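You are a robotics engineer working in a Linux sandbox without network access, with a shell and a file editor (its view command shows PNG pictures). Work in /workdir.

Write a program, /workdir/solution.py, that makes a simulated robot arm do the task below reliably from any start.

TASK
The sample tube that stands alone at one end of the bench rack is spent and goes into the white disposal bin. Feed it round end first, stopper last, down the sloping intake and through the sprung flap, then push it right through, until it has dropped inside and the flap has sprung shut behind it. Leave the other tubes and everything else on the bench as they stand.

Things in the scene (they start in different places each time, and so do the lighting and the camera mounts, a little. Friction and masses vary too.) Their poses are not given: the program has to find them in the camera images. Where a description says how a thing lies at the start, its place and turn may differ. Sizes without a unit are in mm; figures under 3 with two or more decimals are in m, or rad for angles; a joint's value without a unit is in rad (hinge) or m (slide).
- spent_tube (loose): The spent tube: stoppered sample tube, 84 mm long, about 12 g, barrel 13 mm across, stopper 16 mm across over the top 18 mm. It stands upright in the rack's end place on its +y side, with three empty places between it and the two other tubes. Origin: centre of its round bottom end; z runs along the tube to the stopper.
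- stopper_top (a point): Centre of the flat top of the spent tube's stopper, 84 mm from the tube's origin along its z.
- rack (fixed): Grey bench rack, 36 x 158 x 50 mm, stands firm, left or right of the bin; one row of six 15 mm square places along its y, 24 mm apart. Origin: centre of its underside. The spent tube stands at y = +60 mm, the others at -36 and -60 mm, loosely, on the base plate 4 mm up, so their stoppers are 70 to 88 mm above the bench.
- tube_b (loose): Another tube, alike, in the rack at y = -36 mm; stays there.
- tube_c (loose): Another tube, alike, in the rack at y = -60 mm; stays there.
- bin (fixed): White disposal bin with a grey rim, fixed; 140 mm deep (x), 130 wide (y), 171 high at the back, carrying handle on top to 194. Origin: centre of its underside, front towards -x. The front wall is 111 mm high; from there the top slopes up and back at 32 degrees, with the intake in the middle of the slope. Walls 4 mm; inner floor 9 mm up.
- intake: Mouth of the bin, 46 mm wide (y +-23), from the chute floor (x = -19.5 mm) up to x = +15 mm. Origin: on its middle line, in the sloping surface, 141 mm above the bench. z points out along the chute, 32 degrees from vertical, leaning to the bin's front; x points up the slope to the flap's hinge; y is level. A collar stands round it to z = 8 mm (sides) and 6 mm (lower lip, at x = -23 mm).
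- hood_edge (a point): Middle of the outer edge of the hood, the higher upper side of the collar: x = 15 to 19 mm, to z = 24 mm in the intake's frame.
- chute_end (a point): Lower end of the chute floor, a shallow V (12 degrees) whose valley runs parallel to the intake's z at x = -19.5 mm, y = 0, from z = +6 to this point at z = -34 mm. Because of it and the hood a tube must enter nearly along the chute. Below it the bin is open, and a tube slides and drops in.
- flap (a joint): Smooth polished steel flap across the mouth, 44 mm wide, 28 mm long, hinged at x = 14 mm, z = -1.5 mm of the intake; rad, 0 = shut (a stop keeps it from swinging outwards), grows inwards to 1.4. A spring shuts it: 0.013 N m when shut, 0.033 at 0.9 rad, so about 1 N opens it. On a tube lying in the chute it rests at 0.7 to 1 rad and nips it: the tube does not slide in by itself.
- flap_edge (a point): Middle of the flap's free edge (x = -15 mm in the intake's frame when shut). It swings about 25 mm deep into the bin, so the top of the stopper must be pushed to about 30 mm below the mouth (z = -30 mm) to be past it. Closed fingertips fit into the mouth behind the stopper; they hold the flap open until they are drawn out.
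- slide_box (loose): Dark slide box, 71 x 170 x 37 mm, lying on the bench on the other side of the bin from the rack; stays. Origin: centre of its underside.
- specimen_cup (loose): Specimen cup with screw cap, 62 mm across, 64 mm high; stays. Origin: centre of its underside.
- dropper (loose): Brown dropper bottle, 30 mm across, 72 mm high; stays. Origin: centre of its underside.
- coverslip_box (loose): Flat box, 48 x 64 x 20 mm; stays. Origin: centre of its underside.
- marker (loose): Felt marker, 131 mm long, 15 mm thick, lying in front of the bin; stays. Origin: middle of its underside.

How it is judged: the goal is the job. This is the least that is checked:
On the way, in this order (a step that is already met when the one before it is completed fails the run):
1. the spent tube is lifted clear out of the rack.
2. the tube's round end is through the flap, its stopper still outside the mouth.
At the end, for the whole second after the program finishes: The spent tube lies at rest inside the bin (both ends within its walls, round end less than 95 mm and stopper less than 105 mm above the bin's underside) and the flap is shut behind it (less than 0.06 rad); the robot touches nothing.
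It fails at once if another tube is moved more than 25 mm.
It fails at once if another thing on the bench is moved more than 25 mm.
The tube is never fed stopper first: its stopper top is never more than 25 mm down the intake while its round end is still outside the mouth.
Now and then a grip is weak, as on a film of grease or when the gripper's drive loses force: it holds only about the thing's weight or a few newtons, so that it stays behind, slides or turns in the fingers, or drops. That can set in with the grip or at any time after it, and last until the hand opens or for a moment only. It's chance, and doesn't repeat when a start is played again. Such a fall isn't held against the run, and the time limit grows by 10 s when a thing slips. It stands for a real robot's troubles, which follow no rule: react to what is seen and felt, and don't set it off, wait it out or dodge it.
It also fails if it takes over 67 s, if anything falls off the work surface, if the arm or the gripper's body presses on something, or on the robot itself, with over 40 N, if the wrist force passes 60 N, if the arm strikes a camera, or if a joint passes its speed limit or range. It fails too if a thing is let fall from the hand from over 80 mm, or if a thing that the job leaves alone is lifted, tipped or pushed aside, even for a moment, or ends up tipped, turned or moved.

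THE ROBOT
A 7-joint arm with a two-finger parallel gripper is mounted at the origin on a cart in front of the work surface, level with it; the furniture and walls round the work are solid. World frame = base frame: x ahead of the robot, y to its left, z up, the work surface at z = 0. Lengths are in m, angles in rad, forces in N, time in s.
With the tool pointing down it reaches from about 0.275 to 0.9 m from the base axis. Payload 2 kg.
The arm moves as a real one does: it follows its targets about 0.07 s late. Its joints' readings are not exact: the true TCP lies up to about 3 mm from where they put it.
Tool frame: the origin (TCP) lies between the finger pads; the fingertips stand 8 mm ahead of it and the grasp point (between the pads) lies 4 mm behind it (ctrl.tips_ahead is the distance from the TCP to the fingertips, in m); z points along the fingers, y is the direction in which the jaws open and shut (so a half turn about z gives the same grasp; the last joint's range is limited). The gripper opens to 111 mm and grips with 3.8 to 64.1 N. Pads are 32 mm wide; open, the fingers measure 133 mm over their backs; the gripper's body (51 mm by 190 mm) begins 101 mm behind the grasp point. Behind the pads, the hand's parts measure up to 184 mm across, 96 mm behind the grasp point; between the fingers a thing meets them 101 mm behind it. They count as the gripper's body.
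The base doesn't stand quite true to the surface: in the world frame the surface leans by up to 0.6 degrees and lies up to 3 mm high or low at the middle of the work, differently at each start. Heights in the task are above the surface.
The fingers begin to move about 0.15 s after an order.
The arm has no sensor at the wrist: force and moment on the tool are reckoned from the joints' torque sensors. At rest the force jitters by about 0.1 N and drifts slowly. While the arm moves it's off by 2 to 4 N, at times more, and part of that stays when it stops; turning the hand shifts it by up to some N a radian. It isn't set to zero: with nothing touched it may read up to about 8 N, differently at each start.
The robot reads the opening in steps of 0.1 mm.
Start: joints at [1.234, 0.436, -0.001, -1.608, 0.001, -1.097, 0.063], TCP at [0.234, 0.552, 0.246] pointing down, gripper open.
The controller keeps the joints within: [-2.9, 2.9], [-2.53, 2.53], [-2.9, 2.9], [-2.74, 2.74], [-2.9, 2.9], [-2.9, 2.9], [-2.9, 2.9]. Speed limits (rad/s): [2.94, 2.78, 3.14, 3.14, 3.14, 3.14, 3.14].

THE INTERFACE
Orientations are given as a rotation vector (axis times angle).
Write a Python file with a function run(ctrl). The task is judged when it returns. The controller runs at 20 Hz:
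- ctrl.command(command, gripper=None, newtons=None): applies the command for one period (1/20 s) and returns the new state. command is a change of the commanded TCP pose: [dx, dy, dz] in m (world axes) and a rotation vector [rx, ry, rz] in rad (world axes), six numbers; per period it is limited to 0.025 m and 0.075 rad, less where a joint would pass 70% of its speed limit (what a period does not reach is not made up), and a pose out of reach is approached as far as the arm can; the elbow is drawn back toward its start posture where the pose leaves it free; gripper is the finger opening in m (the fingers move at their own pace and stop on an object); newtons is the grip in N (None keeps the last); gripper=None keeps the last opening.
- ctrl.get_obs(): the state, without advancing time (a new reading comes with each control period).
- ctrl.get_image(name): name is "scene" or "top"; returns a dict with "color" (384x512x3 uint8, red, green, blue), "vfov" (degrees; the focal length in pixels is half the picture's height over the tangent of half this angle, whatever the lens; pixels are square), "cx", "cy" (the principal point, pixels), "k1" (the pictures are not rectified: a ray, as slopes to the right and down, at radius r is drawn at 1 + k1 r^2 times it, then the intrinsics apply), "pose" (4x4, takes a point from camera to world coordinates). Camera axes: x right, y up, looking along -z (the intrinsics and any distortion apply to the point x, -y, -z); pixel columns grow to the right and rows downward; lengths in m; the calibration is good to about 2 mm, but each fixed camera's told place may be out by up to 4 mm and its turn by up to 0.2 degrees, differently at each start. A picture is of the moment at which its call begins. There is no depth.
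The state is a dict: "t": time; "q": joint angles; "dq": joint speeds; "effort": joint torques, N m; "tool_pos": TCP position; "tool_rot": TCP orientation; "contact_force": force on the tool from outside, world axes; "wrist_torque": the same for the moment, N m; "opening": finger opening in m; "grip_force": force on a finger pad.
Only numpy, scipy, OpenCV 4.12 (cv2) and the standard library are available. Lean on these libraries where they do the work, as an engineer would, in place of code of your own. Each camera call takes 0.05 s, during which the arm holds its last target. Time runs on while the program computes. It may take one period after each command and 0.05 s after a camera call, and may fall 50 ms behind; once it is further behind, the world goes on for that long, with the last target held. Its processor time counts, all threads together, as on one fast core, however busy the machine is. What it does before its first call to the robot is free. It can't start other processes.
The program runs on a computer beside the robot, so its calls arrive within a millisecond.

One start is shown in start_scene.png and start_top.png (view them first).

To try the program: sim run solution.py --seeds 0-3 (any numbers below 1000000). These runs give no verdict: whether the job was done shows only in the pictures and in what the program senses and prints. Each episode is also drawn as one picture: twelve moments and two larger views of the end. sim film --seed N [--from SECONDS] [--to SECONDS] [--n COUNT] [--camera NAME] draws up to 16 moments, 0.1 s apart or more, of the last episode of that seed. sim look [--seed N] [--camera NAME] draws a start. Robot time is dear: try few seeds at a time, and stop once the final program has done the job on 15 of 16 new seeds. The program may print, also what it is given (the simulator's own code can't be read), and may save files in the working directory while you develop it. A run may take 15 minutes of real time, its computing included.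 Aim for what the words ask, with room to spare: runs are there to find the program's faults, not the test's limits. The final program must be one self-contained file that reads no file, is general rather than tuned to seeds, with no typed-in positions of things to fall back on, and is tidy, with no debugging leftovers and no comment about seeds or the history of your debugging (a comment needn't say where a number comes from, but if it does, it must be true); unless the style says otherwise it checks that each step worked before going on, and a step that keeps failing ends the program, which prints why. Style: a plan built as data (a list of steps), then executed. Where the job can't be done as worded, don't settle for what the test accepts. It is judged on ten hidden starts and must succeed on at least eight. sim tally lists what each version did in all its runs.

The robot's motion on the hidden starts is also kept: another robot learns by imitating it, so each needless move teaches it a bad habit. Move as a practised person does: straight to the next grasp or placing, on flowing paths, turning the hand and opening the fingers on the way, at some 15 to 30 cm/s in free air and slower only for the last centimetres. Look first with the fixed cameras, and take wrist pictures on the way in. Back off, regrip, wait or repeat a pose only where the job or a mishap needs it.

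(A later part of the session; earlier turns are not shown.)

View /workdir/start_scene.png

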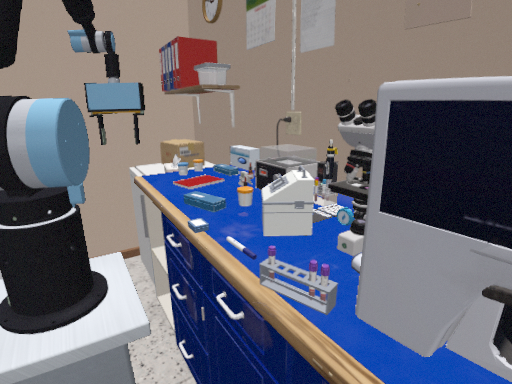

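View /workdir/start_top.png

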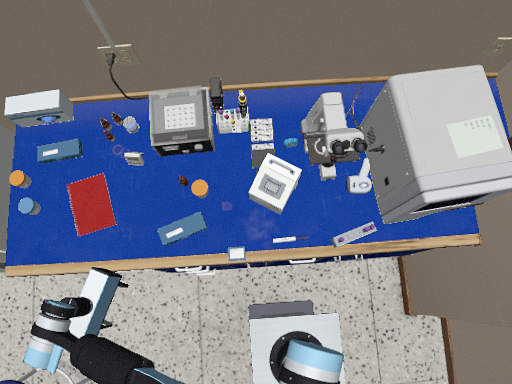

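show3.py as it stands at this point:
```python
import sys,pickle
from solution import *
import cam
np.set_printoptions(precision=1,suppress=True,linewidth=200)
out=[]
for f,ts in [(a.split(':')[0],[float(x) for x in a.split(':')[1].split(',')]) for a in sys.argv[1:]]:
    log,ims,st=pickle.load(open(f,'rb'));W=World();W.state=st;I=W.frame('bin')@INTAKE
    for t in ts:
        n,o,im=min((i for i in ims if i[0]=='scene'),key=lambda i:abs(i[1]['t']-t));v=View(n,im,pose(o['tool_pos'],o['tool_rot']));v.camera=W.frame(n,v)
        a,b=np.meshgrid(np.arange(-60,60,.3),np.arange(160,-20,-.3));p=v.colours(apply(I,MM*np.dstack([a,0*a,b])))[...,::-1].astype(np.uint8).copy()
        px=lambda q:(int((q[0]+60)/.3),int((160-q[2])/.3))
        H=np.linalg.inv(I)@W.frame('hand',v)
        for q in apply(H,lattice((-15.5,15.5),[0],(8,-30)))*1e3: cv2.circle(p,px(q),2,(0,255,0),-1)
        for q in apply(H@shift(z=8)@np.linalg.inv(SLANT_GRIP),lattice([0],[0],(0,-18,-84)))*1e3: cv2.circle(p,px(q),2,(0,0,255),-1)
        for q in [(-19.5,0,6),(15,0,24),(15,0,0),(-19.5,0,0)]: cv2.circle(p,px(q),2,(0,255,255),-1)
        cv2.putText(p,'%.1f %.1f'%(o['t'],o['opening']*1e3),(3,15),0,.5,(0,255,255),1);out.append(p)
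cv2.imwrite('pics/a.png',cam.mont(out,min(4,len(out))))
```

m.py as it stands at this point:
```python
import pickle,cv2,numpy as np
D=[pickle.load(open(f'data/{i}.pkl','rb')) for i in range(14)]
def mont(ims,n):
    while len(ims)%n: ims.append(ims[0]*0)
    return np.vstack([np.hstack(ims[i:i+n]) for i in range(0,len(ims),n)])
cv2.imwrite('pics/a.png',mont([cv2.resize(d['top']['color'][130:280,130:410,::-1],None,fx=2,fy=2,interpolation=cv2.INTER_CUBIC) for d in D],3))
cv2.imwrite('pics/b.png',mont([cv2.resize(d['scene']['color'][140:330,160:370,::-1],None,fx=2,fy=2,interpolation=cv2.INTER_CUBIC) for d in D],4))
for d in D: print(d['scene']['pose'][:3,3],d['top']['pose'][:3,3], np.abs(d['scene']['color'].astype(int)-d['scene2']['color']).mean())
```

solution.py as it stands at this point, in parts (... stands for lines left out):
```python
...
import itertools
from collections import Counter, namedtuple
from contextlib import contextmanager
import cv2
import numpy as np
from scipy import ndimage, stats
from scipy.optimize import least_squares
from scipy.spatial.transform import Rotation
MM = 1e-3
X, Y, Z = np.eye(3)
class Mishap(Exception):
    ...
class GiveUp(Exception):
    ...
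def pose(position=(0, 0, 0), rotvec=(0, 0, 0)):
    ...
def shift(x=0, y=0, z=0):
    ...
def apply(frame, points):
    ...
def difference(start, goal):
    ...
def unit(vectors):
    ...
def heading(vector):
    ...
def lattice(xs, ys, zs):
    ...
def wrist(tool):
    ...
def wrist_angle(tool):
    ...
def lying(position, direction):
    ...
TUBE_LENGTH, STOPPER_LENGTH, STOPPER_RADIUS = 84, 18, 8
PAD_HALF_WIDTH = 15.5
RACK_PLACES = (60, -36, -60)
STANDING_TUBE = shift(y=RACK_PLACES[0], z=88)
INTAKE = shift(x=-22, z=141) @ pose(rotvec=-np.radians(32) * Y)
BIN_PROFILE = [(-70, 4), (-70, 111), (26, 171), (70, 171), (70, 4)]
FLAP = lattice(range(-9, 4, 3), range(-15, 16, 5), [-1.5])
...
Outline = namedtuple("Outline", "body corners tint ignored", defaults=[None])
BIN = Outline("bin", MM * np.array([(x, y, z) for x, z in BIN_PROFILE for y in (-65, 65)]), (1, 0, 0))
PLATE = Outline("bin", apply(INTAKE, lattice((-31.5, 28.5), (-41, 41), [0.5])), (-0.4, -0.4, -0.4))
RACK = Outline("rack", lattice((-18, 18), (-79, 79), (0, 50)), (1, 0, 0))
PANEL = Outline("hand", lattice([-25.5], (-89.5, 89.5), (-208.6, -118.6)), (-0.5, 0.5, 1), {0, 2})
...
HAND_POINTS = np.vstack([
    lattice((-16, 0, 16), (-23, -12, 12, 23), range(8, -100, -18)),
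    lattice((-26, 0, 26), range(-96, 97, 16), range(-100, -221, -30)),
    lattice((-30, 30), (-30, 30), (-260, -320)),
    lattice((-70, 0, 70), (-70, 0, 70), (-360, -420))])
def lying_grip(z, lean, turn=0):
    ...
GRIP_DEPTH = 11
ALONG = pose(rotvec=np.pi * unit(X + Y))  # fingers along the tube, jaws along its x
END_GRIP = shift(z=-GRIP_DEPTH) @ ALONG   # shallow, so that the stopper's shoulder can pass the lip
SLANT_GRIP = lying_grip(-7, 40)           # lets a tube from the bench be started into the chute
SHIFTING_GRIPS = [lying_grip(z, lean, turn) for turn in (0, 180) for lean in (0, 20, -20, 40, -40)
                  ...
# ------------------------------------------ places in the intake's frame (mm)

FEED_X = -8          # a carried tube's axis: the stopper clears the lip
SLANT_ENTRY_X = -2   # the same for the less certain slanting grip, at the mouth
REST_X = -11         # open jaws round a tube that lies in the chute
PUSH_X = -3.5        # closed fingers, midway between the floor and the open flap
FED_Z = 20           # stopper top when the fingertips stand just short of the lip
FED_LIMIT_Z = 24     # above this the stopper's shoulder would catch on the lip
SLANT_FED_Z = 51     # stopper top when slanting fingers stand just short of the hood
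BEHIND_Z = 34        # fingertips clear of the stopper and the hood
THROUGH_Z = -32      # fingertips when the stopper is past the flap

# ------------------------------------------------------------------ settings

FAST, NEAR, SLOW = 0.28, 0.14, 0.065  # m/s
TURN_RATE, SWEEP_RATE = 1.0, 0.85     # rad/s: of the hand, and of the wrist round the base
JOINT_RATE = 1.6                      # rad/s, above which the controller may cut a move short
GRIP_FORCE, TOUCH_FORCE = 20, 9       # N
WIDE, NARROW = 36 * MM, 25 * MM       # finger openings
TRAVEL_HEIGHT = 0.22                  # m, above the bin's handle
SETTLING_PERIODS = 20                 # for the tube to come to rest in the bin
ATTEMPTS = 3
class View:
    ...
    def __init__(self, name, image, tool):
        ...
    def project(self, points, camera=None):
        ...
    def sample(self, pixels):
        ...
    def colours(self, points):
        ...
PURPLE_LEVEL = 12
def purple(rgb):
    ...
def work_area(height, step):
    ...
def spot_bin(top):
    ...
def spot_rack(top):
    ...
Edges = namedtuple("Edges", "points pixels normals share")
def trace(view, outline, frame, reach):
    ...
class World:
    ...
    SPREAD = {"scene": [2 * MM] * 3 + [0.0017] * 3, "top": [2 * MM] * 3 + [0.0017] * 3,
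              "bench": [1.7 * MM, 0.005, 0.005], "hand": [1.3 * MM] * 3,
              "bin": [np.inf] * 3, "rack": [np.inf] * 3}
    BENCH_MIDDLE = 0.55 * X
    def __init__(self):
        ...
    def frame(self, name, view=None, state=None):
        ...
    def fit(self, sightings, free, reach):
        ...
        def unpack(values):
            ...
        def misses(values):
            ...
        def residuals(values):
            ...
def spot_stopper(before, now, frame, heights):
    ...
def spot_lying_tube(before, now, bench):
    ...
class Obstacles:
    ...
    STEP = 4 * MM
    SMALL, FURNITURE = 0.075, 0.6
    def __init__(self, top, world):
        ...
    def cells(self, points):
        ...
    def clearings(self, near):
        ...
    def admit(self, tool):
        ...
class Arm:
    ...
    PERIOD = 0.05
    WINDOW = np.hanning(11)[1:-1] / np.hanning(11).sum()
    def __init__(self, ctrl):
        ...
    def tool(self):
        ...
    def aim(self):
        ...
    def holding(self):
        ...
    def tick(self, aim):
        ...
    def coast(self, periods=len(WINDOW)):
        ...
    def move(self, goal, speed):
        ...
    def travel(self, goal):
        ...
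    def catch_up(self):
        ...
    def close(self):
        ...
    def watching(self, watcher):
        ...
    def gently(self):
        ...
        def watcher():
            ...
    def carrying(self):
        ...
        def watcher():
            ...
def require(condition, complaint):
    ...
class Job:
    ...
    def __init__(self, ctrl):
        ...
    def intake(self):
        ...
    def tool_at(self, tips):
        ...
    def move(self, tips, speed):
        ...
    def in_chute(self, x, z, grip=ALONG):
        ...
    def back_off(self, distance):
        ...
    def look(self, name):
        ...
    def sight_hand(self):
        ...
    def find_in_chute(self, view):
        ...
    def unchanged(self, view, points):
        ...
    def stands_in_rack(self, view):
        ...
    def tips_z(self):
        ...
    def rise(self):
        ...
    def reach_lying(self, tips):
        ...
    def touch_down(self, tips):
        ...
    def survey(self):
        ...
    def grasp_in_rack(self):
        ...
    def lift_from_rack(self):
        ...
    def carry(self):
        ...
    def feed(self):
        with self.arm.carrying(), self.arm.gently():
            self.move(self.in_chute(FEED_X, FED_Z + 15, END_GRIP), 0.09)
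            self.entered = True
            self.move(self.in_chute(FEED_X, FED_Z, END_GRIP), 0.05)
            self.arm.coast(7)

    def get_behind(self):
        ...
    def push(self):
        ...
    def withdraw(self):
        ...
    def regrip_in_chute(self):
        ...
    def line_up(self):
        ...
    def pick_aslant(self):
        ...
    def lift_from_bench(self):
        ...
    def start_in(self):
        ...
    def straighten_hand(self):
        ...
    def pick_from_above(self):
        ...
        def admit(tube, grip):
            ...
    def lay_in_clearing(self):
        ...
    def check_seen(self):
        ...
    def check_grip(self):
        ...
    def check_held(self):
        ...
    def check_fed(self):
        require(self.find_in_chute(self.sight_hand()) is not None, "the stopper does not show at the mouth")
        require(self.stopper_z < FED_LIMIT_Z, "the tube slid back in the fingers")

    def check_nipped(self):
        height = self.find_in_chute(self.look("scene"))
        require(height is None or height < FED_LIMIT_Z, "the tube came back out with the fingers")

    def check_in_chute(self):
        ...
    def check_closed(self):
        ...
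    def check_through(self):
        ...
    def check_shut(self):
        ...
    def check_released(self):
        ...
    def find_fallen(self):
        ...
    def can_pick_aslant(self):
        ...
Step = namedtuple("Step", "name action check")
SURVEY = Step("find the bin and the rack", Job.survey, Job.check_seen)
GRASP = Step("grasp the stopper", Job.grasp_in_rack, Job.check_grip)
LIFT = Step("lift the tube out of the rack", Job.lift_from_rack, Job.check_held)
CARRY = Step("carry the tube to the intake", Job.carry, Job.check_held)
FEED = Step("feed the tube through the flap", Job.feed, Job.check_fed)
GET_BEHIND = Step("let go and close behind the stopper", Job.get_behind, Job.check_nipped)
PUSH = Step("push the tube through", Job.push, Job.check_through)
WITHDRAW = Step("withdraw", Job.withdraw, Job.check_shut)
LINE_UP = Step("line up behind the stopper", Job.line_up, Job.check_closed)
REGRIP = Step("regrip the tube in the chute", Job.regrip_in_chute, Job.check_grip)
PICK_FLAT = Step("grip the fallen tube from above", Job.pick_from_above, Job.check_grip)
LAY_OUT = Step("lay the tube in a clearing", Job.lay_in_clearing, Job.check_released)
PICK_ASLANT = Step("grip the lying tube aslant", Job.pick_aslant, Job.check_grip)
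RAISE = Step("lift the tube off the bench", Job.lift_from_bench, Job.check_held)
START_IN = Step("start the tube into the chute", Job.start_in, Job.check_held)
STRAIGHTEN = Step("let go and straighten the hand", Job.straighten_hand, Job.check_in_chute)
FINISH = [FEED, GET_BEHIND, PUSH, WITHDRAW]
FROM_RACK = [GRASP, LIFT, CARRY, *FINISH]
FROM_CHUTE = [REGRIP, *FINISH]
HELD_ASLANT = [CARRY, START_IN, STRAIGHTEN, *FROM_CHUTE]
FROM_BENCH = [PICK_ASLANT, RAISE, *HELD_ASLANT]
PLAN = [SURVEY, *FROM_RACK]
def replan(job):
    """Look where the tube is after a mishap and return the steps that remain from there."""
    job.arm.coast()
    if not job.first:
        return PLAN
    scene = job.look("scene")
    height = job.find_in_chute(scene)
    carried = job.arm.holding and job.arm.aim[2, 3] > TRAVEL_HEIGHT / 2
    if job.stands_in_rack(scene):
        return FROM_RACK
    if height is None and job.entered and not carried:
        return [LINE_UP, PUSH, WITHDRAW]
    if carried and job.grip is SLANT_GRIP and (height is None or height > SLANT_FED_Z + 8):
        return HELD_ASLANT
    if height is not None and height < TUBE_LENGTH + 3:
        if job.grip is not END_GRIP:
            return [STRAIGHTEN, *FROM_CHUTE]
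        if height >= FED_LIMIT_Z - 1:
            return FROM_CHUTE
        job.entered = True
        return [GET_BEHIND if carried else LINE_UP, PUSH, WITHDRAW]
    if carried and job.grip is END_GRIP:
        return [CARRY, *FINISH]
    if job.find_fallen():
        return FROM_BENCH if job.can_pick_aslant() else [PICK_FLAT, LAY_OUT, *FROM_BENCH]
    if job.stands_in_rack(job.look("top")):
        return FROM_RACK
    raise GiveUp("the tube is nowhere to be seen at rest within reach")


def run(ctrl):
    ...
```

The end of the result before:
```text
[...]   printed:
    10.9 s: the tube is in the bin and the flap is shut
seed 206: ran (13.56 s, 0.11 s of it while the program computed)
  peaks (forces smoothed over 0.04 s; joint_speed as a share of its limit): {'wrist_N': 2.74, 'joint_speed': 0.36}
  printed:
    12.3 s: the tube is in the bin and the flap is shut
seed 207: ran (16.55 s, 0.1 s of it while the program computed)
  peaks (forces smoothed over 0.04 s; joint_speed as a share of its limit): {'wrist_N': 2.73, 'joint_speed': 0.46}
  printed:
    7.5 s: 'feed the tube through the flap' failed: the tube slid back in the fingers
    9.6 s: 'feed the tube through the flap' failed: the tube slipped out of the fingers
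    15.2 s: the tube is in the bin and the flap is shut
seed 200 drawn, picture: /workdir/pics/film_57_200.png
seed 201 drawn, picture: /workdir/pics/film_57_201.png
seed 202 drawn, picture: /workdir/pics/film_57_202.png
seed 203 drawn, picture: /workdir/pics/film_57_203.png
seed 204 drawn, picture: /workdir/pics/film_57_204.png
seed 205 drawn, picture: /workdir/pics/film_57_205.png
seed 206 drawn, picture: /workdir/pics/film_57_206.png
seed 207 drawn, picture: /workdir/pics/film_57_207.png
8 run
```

```bash
cd /workdir; cat solution.py rec.py > try.py; sim film --seed 207 --from 6 --to 10.5 --n 16; sim run try.py --seeds 204,207 | tee o.txt; f=$(grep -o 'data/r[0-9]*.pkl' o.txt | tail -1); python3 show3.py $f:0,6,7.5,8,10,13
```

View /workdir/pics/a.png

```text
picture: /workdir/pics/part_4_207.png
seed 204: ran (12.12 s, 0.07 s of it while the program computed)
  peaks (forces smoothed over 0.04 s; joint_speed as a share of its limit): {'wrist_N': 2.67, 'joint_speed': 0.24}
  printed:
       change top [0. 0. 0.]
       t=5.9 stopper 19.5 tips 9.2 hand [ 0.6 -0.3 -0.8]
       t=6.7 stopper 20.5 tips 34.3 hand [ 0.6 -0.3 -0.8]
       t=9.6 stopper None tips 86.7 hand [ 0.6 -0.3 -0.8]
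       change top [1. 2. 3.]
    10.7 s: the tube is in the bin and the flap is shut
    /workdir/data/r2758.pkl
seed 207: ran (13.71 s, 0.11 s of it while the program computed)
  peaks (forces smoothed over 0.04 s; joint_speed as a share of its limit): {'wrist_N': 2.49, 'joint_speed': 0.46}
  printed:
       change top [0. 0. 0.]
       t=7.5 stopper 22.5 tips 9.1 hand [-1.6  0.7 -0.8]
       t=8.3 stopper 22.5 tips 33.6 hand [-1.6  0.7 -0.8]
       t=11.2 stopper None tips 86.3 hand [-1.6  0.7 -0.8]
       change top [2. 2. 4.]
    12.3 s: the tube is in the bin and the flap is shut
    /workdir/data/r2760.pkl
seed 204 drawn, picture: /workdir/pics/film_59_204.png
seed 207 drawn, picture: /workdir/pics/film_59_207.png
2 run
```

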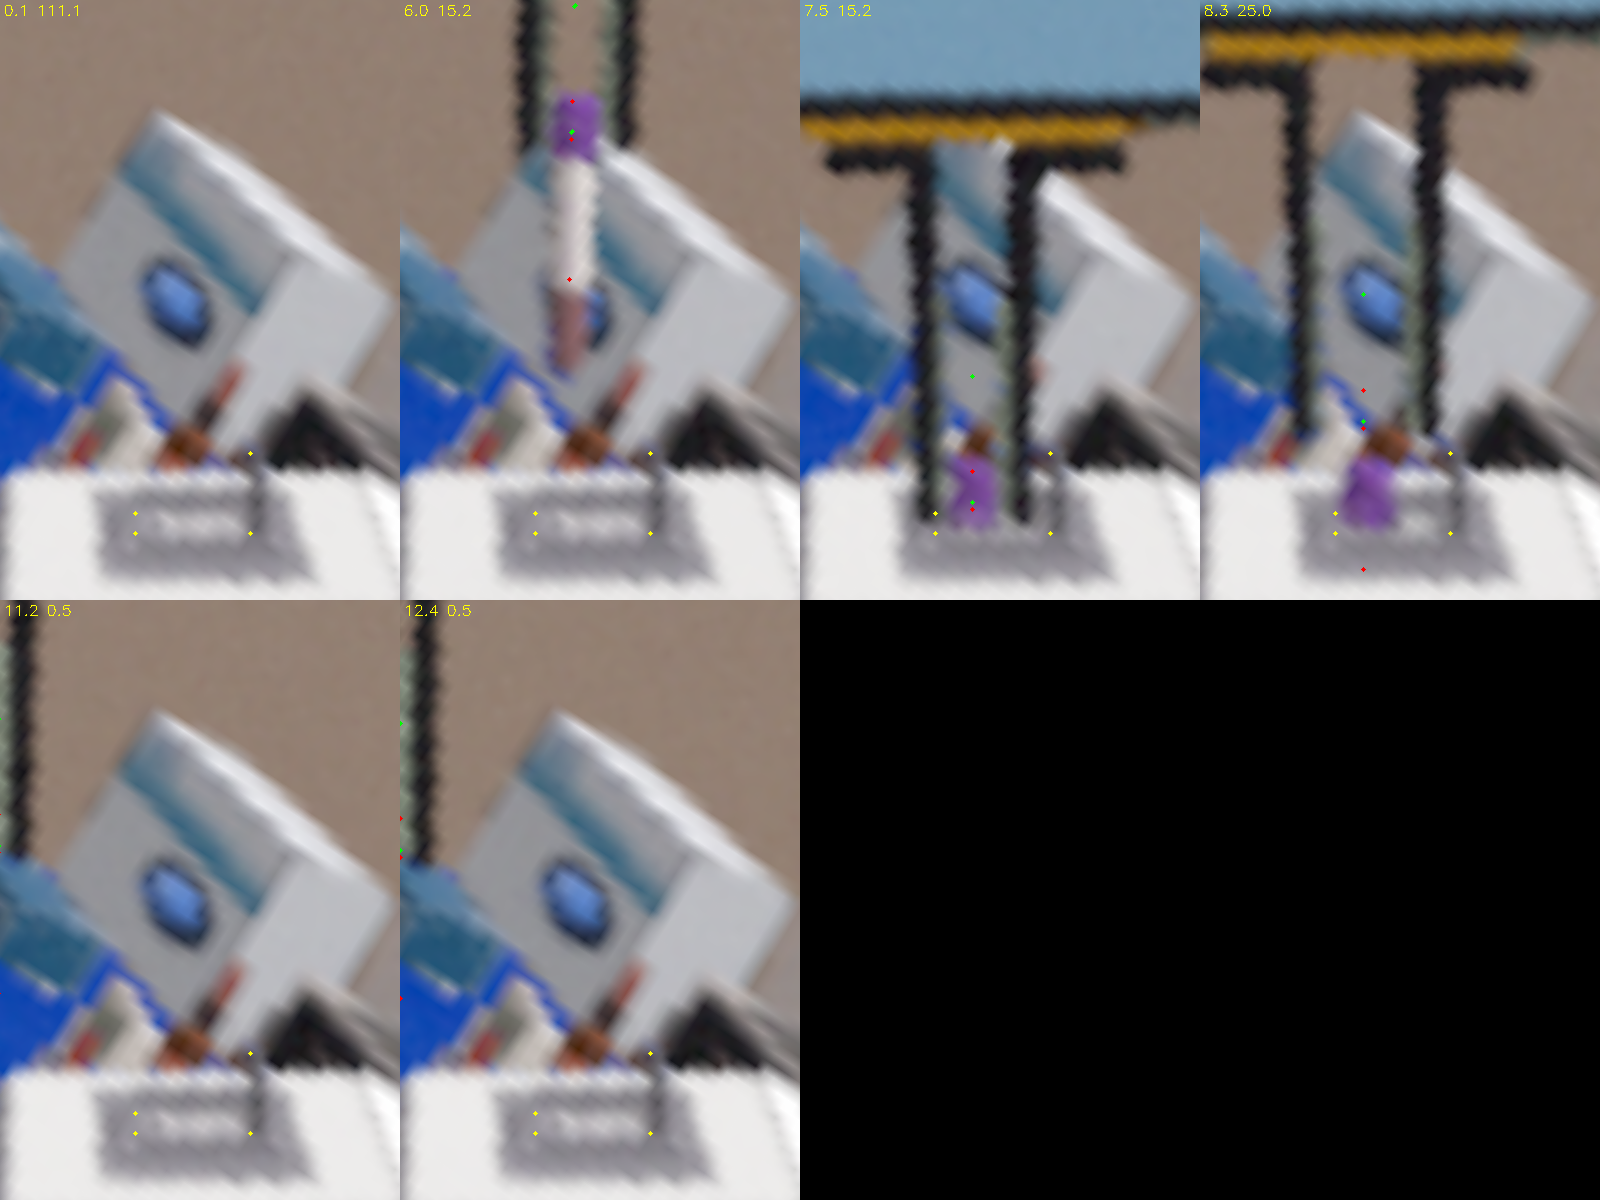

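```bash
cd /workdir; python3 - <<'E'
exec(open('ed.py').read())
rep("FED_LIMIT_Z = 24     # above this the stopper's shoulder would catch on the lip\n",
    "CATCH_Z = 23         # above this the stopper's shoulder may catch on the lip\nSLID_Z = 26          # a reading above this is more than the picture's error\n")
rep("self.stopper_z < FED_LIMIT_Z,","self.stopper_z < SLID_Z,")
rep("height < FED_LIMIT_Z,","height < SLID_Z,")
rep("if height >= FED_LIMIT_Z - 1:","if height > CATCH_Z:")
rep('''            self.move(self.in_chute(FEED_X, FED_Z + 15, END_GRIP), 0.09)
''','''            if self.tips_z() + GRIP_DEPTH > FED_Z + 15:
                self.move(self.in_chute(FEED_X, FED_Z + 15, END_GRIP), 0.09)
''')
assert 'FED_LIMIT' not in s
save()
E
cat solution.py rec.py > tH.py; cat >> tH.py <<'E'
_ic=Job.in_chute;_rp=replan;_off=[8]
Job.in_chute=lambda s,x,z,grip=ALONG:_ic(s,x,z+_off[0],grip)
def replan(j): _off[0]=0; return _rp(j)
E
sim run tH.py --seeds 207; sim run solution.py --seeds 300-307
```

```text
seed 207: ran (15.89 s, 0.09 s of it while the program computed)
  peaks (forces smoothed over 0.04 s; joint_speed as a share of its limit): {'wrist_N': 2.54, 'joint_speed': 0.44}
  printed:
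       change top [0. 0. 0.]
       t=7.6 stopper 29.5 tips 17.0 hand [-1.6  0.7 -0.9]
    7.6 s: 'feed the tube through the flap' failed: the tube slid back in the fingers
       t=8.1 stopper 29.5 tips 17.0 hand [-1.6  0.7 -0.9]
       t=9.7 stopper 19.5 tips 8.6 hand [-1.4  0.6 -0.7]
       t=10.5 stopper 19.5 tips 33.4 hand [-1.4  0.6 -0.7]
       t=13.4 stopper None tips 86.1 hand [-1.4  0.6 -0.7]
       change top [2. 2. 4.]
    14.5 s: the tube is in the bin and the flap is shut
    /workdir/data/r2828.pkl
seed 207 drawn, picture: /workdir/pics/film_60_207.png
1 run
seed 300: ran (13.87 s, 0.12 s of it while the program computed)
  peaks (forces smoothed over 0.04 s; joint_speed as a share of its limit): {'wrist_N': 2.57, 'joint_speed': 0.42}
  printed:
    12.6 s: the tube is in the bin and the flap is shut
seed 301: ran (13.52 s, 0.12 s of it while the program computed)
  peaks (forces smoothed over 0.04 s; joint_speed as a share of its limit): {'wrist_N': 3.27, 'joint_speed': 0.4}
  printed:
    12.2 s: the tube is in the bin and the flap is shut
seed 302: ran (12.25 s, 0.1 s of it while the program computed)
  peaks (forces smoothed over 0.04 s; joint_speed as a share of its limit): {'wrist_N': 4.09, 'joint_speed': 0.2}
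  printed:
    10.9 s: the tube is in the bin and the flap is shut
seed 303: ran (14.12 s, 0.17 s of it while the program computed)
  peaks (forces smoothed over 0.04 s; joint_speed as a share of its limit): {'wrist_N': 2.83, 'joint_speed': 0.44}
  printed:
    12.8 s: the tube is in the bin and the flap is shut
seed 304: ran (12.39 s, 0.14 s of it while the program computed)
  peaks (forces smoothed over 0.04 s; joint_speed as a share of its limit): {'wrist_N': 2.53, 'joint_speed': 0.22}
  printed:
    11.1 s: the tube is in the bin and the flap is shut
seed 305: ran (13.82 s, 0.07 s of it while the program computed)
  peaks (forces smoothed over 0.04 s; joint_speed as a share of its limit): {'wrist_N': 2.59, 'joint_speed': 0.35}
  printed:
    12.5 s: the tube is in the bin and the flap is shut
seed 306: ran (13.48 s, 0.13 s of it while the program computed)
  peaks (forces smoothed over 0.04 s; joint_speed as a share of its limit): {'wrist_N': 2.72, 'joint_speed': 0.37}
  printed:
    12.2 s: the tube is in the bin and the flap is shut
seed 307: ran (13.81 s, 0.11 s of it while the program computed)
  peaks (forces smoothed over 0.04 s; joint_speed as a share of its limit): {'wrist_N': 2.73, 'joint_speed': 0.29}
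  printed:
    12.5 s: the tube is in the bin and the flap is shut
seed 300 drawn, picture: /workdir/pics/film_68_300.png
seed 301 drawn, picture: /workdir/pics/film_68_301.png
seed 302 drawn, picture: /workdir/pics/film_68_302.png
seed 303 drawn, picture: /workdir/pics/film_68_303.png
seed 304 drawn, picture: /workdir/pics/film_68_304.png
seed 305 drawn, picture: /workdir/pics/film_68_305.png
seed 306 drawn, picture: /workdir/pics/film_68_306.png
seed 307 drawn, picture: /workdir/pics/film_68_307.png
8 run
```

```bash
cd /workdir; sim run solution.py --seeds 308-315; python3 - <<'E'
import glob,cv2,numpy as np,cam
a=[];b=[]
for s in range(300,316):
    im=cv2.imread(sorted(glob.glob(f'pics/film_*_{s}.png'))[-1])
    for L,c in ((a,im[820:990,170:450]),(b,im[850:1020,810:1030])):
        c=cv2.resize(np.clip(c*1.4,0,255).astype(np.uint8),None,fx=1.6 if L is a else 2,fy=1.6 if L is a else 2,interpolation=cv2.INTER_CUBIC);cv2.putText(c,str(s),(3,15),0,.55,(0,255,255),2);L.append(c)
cv2.imwrite('pics/a.png',cam.mont(a,4));cv2.imwrite('pics/b.png',cam.mont(b,4))
E
```

View /workdir/pics/a.png

View /workdir/pics/b.png

```text
seed 308: ran (12.17 s, 0.12 s of it while the program computed)
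  peaks (forces smoothed over 0.04 s; joint_speed as a share of its limit): {'wrist_N': 2.73, 'joint_speed': 0.29}
  printed:
    10.9 s: the tube is in the bin and the flap is shut
seed 309: ran (12.52 s, 0.12 s of it while the program computed)
  peaks (forces smoothed over 0.04 s; joint_speed as a share of its limit): {'wrist_N': 3.02, 'joint_speed': 0.21}
  printed:
    11.2 s: the tube is in the bin and the flap is shut
seed 310: ran (12.08 s, 0.13 s of it while the program computed)
  peaks (forces smoothed over 0.04 s; joint_speed as a share of its limit): {'wrist_N': 2.77, 'joint_speed': 0.24}
  printed:
    10.8 s: the tube is in the bin and the flap is shut
seed 311: ran (12.35 s, 0.15 s of it while the program computed)
  peaks (forces smoothed over 0.04 s; joint_speed as a share of its limit): {'wrist_N': 2.85, 'joint_speed': 0.26}
  printed:
    11.1 s: the tube is in the bin and the flap is shut
seed 312: ran (13.57 s, 0.12 s of it while the program computed)
  peaks (forces smoothed over 0.04 s; joint_speed as a share of its limit): {'wrist_N': 2.72, 'joint_speed': 0.38}
  printed:
    12.3 s: the tube is in the bin and the flap is shut
seed 313: ran (13.73 s, 0.28 s of it while the program computed)
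  peaks (forces smoothed over 0.04 s; joint_speed as a share of its limit): {'wrist_N': 2.72, 'joint_speed': 0.36}
  printed:
    12.4 s: the tube is in the bin and the flap is shut
seed 314: ran (12.1 s, 0.05 s of it while the program computed)
  peaks (forces smoothed over 0.04 s; joint_speed as a share of its limit): {'wrist_N': 2.61, 'joint_speed': 0.21}
  printed:
    10.8 s: the tube is in the bin and the flap is shut
seed 315: ran (12.17 s, 0.12 s of it while the program computed)
  peaks (forces smoothed over 0.04 s; joint_speed as a share of its limit): {'wrist_N': 2.81, 'joint_speed': 0.23}
  printed:
    10.9 s: the tube is in the bin and the flap is shut
seed 308 drawn, picture: /workdir/pics/film_76_308.png
seed 309 drawn, picture: /workdir/pics/film_76_309.png
seed 310 drawn, picture: /workdir/pics/film_76_310.png
seed 311 drawn, picture: /workdir/pics/film_76_311.png
seed 312 drawn, picture: /workdir/pics/film_76_312.png
seed 313 drawn, picture: /workdir/pics/film_76_313.png
seed 314 drawn, picture: /workdir/pics/film_76_314.png
seed 315 drawn, picture: /workdir/pics/film_76_315.png
8 run
```

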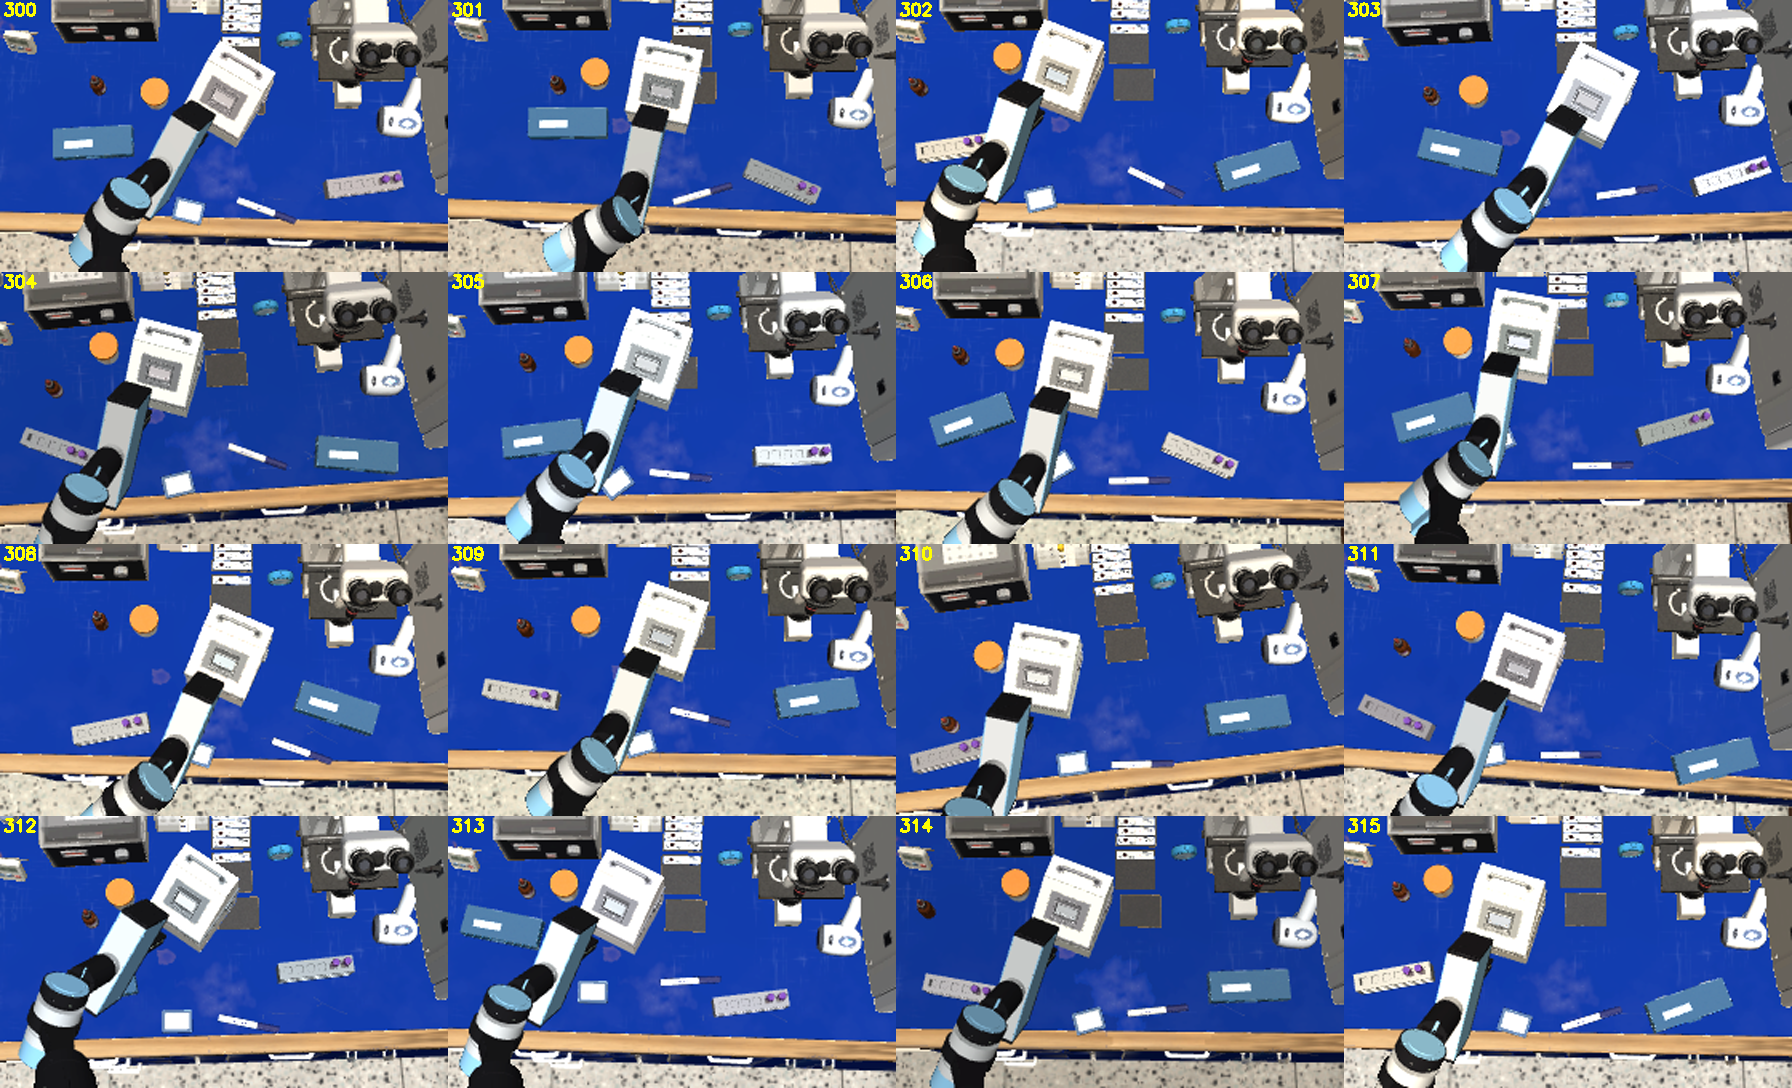

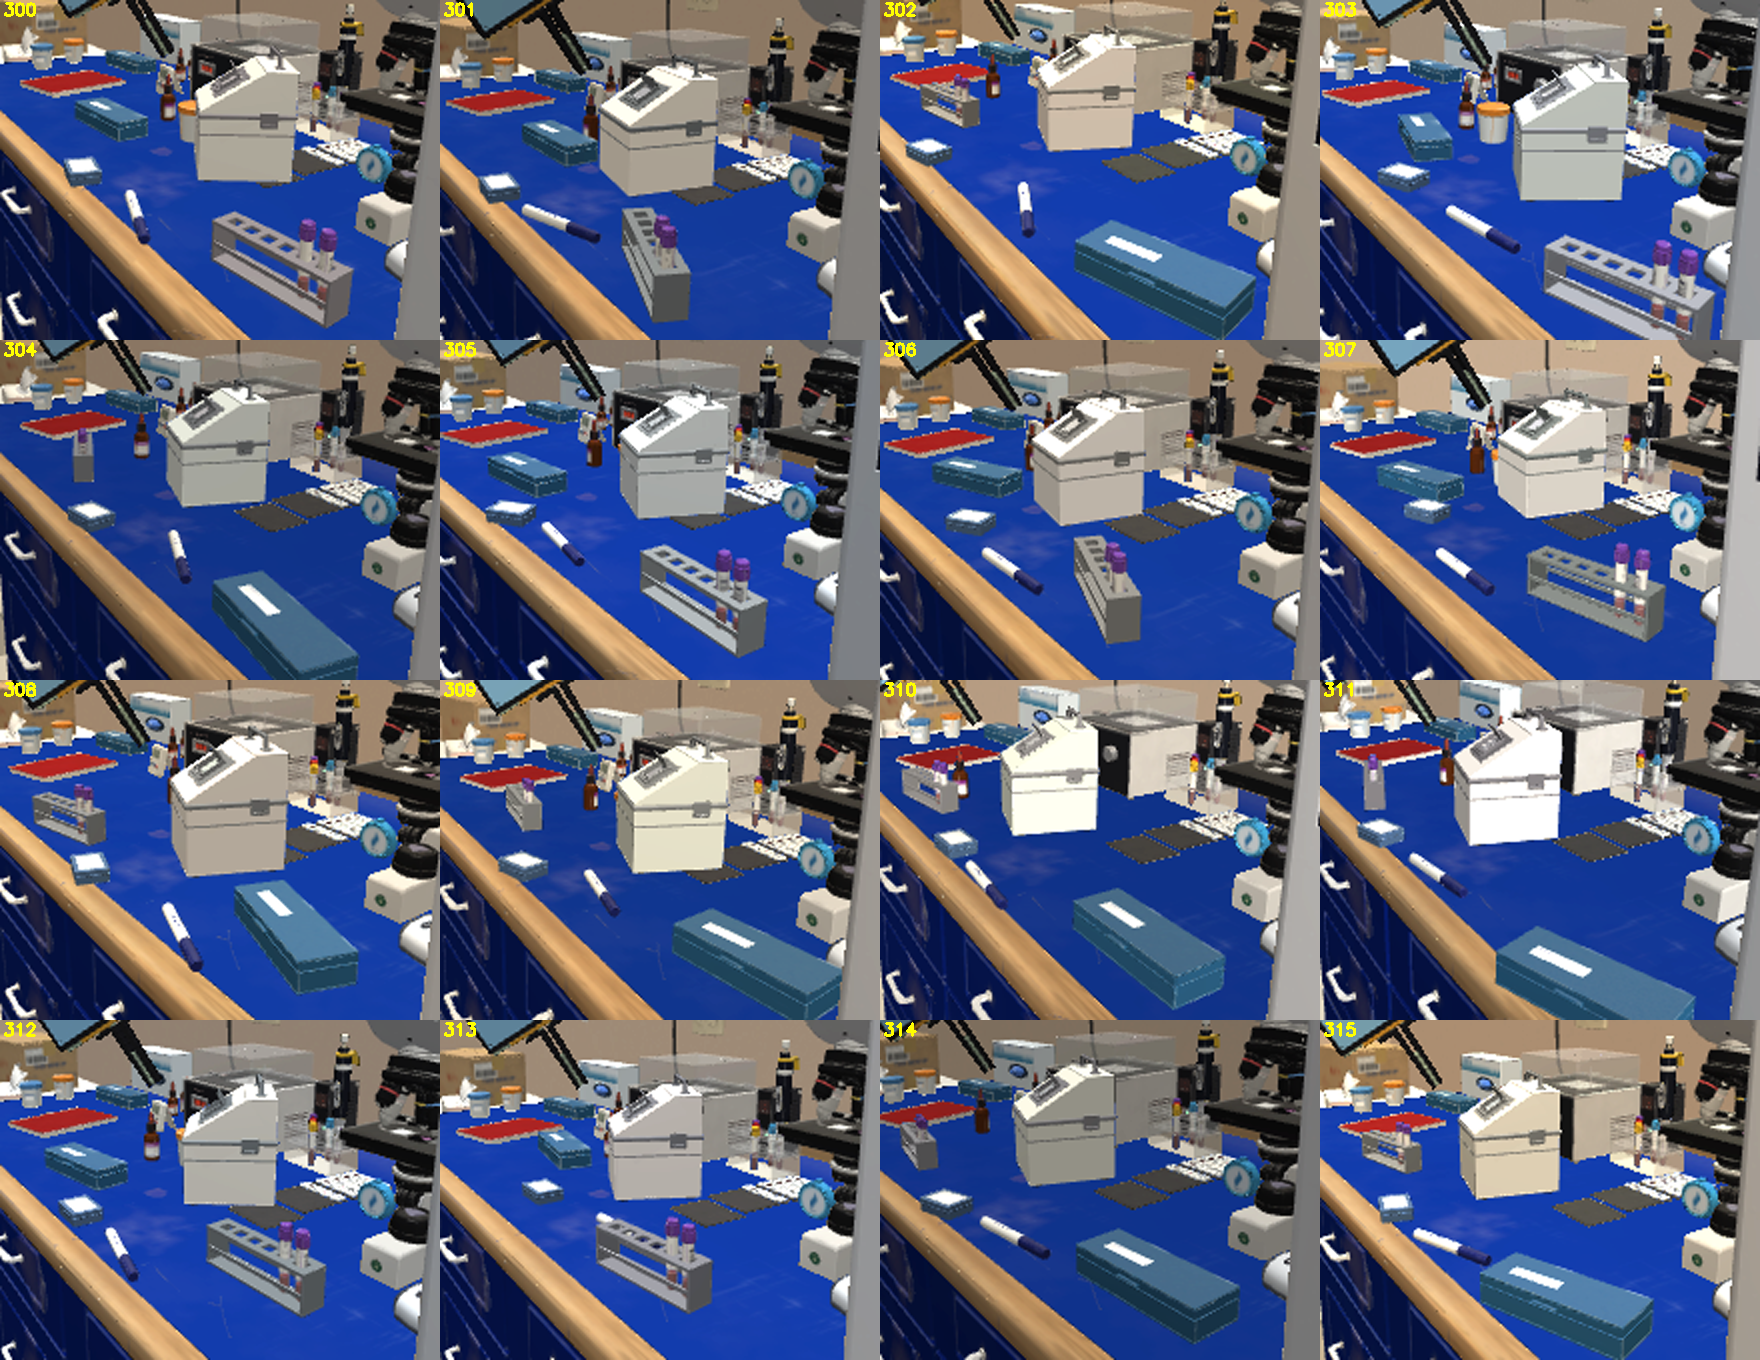

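```bash
cd /workdir; mkdir -p dev; for f in *.py o.txt data; do [ "$f" != solution.py ] && mv "$f" dev/; done; rm -rf __pycache__; grep -n -i 'seed\|debug\|pickle\|open(' solution.py; wc -l solution.py; sim tally | tail -30; ls
```

```text
913 solution.py
versions 1-10: 31 runs
version 11, tE.py: 2 runs, on seeds 14-15; peak wrist force 6 N, highest fall 36 mm, largest shift of a thing to be left alone 0 mm
version 12, tF.py: 2 runs, on seeds 16-17; peak wrist force 2 N, highest fall 803 mm, largest shift of a thing to be left alone 3 mm
version 13, tA.py: 1 runs, on seeds 18; peak wrist force 2 N, highest fall 23 mm, largest shift of a thing to be left alone 0 mm
version 14, tC.py: 1 runs, on seeds 1; peak wrist force 2 N, highest fall 22 mm, largest shift of a thing to be left alone 0 mm
version 15, tG.py: 1 runs, on seeds 19; peak wrist force 29 N, highest fall 20 mm, largest shift of a thing to be left alone 0 mm
version 16, tB.py: 2 runs, on seeds 20-21; peak wrist force 10 N, highest fall 97 mm, largest shift of a thing to be left alone 0 mm
version 17, solution.py: 8 runs, on seeds 100-107; peak wrist force 5 N, highest fall 32 mm, largest shift of a thing to be left alone 0 mm
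version 18, try.py: 1 runs, on seeds 100; peak wrist force 4 N, highest fall 30 mm, largest shift of a thing to be left alone 0 mm
version 19, solution.py: 8 runs, on seeds 200-207; peak wrist force 4 N, highest fall 31 mm, largest shift of a thing to be left alone 0 mm
version 20, try.py: 2 runs, on seeds 204,207; peak wrist force 3 N, highest fall 22 mm, largest shift of a thing to be left alone 0 mm
version 21, tH.py: 1 runs, on seeds 207; peak wrist force 2 N, highest fall 29 mm, largest shift of a thing to be left alone 0 mm
version 22, solution.py as it stands: 16 runs, on seeds 300-315; peak wrist force 4 N, highest fall 28 mm, largest shift of a thing to be left alone 0 mm
dev
pics
solution.py
start_scene.png
start_top.png
```

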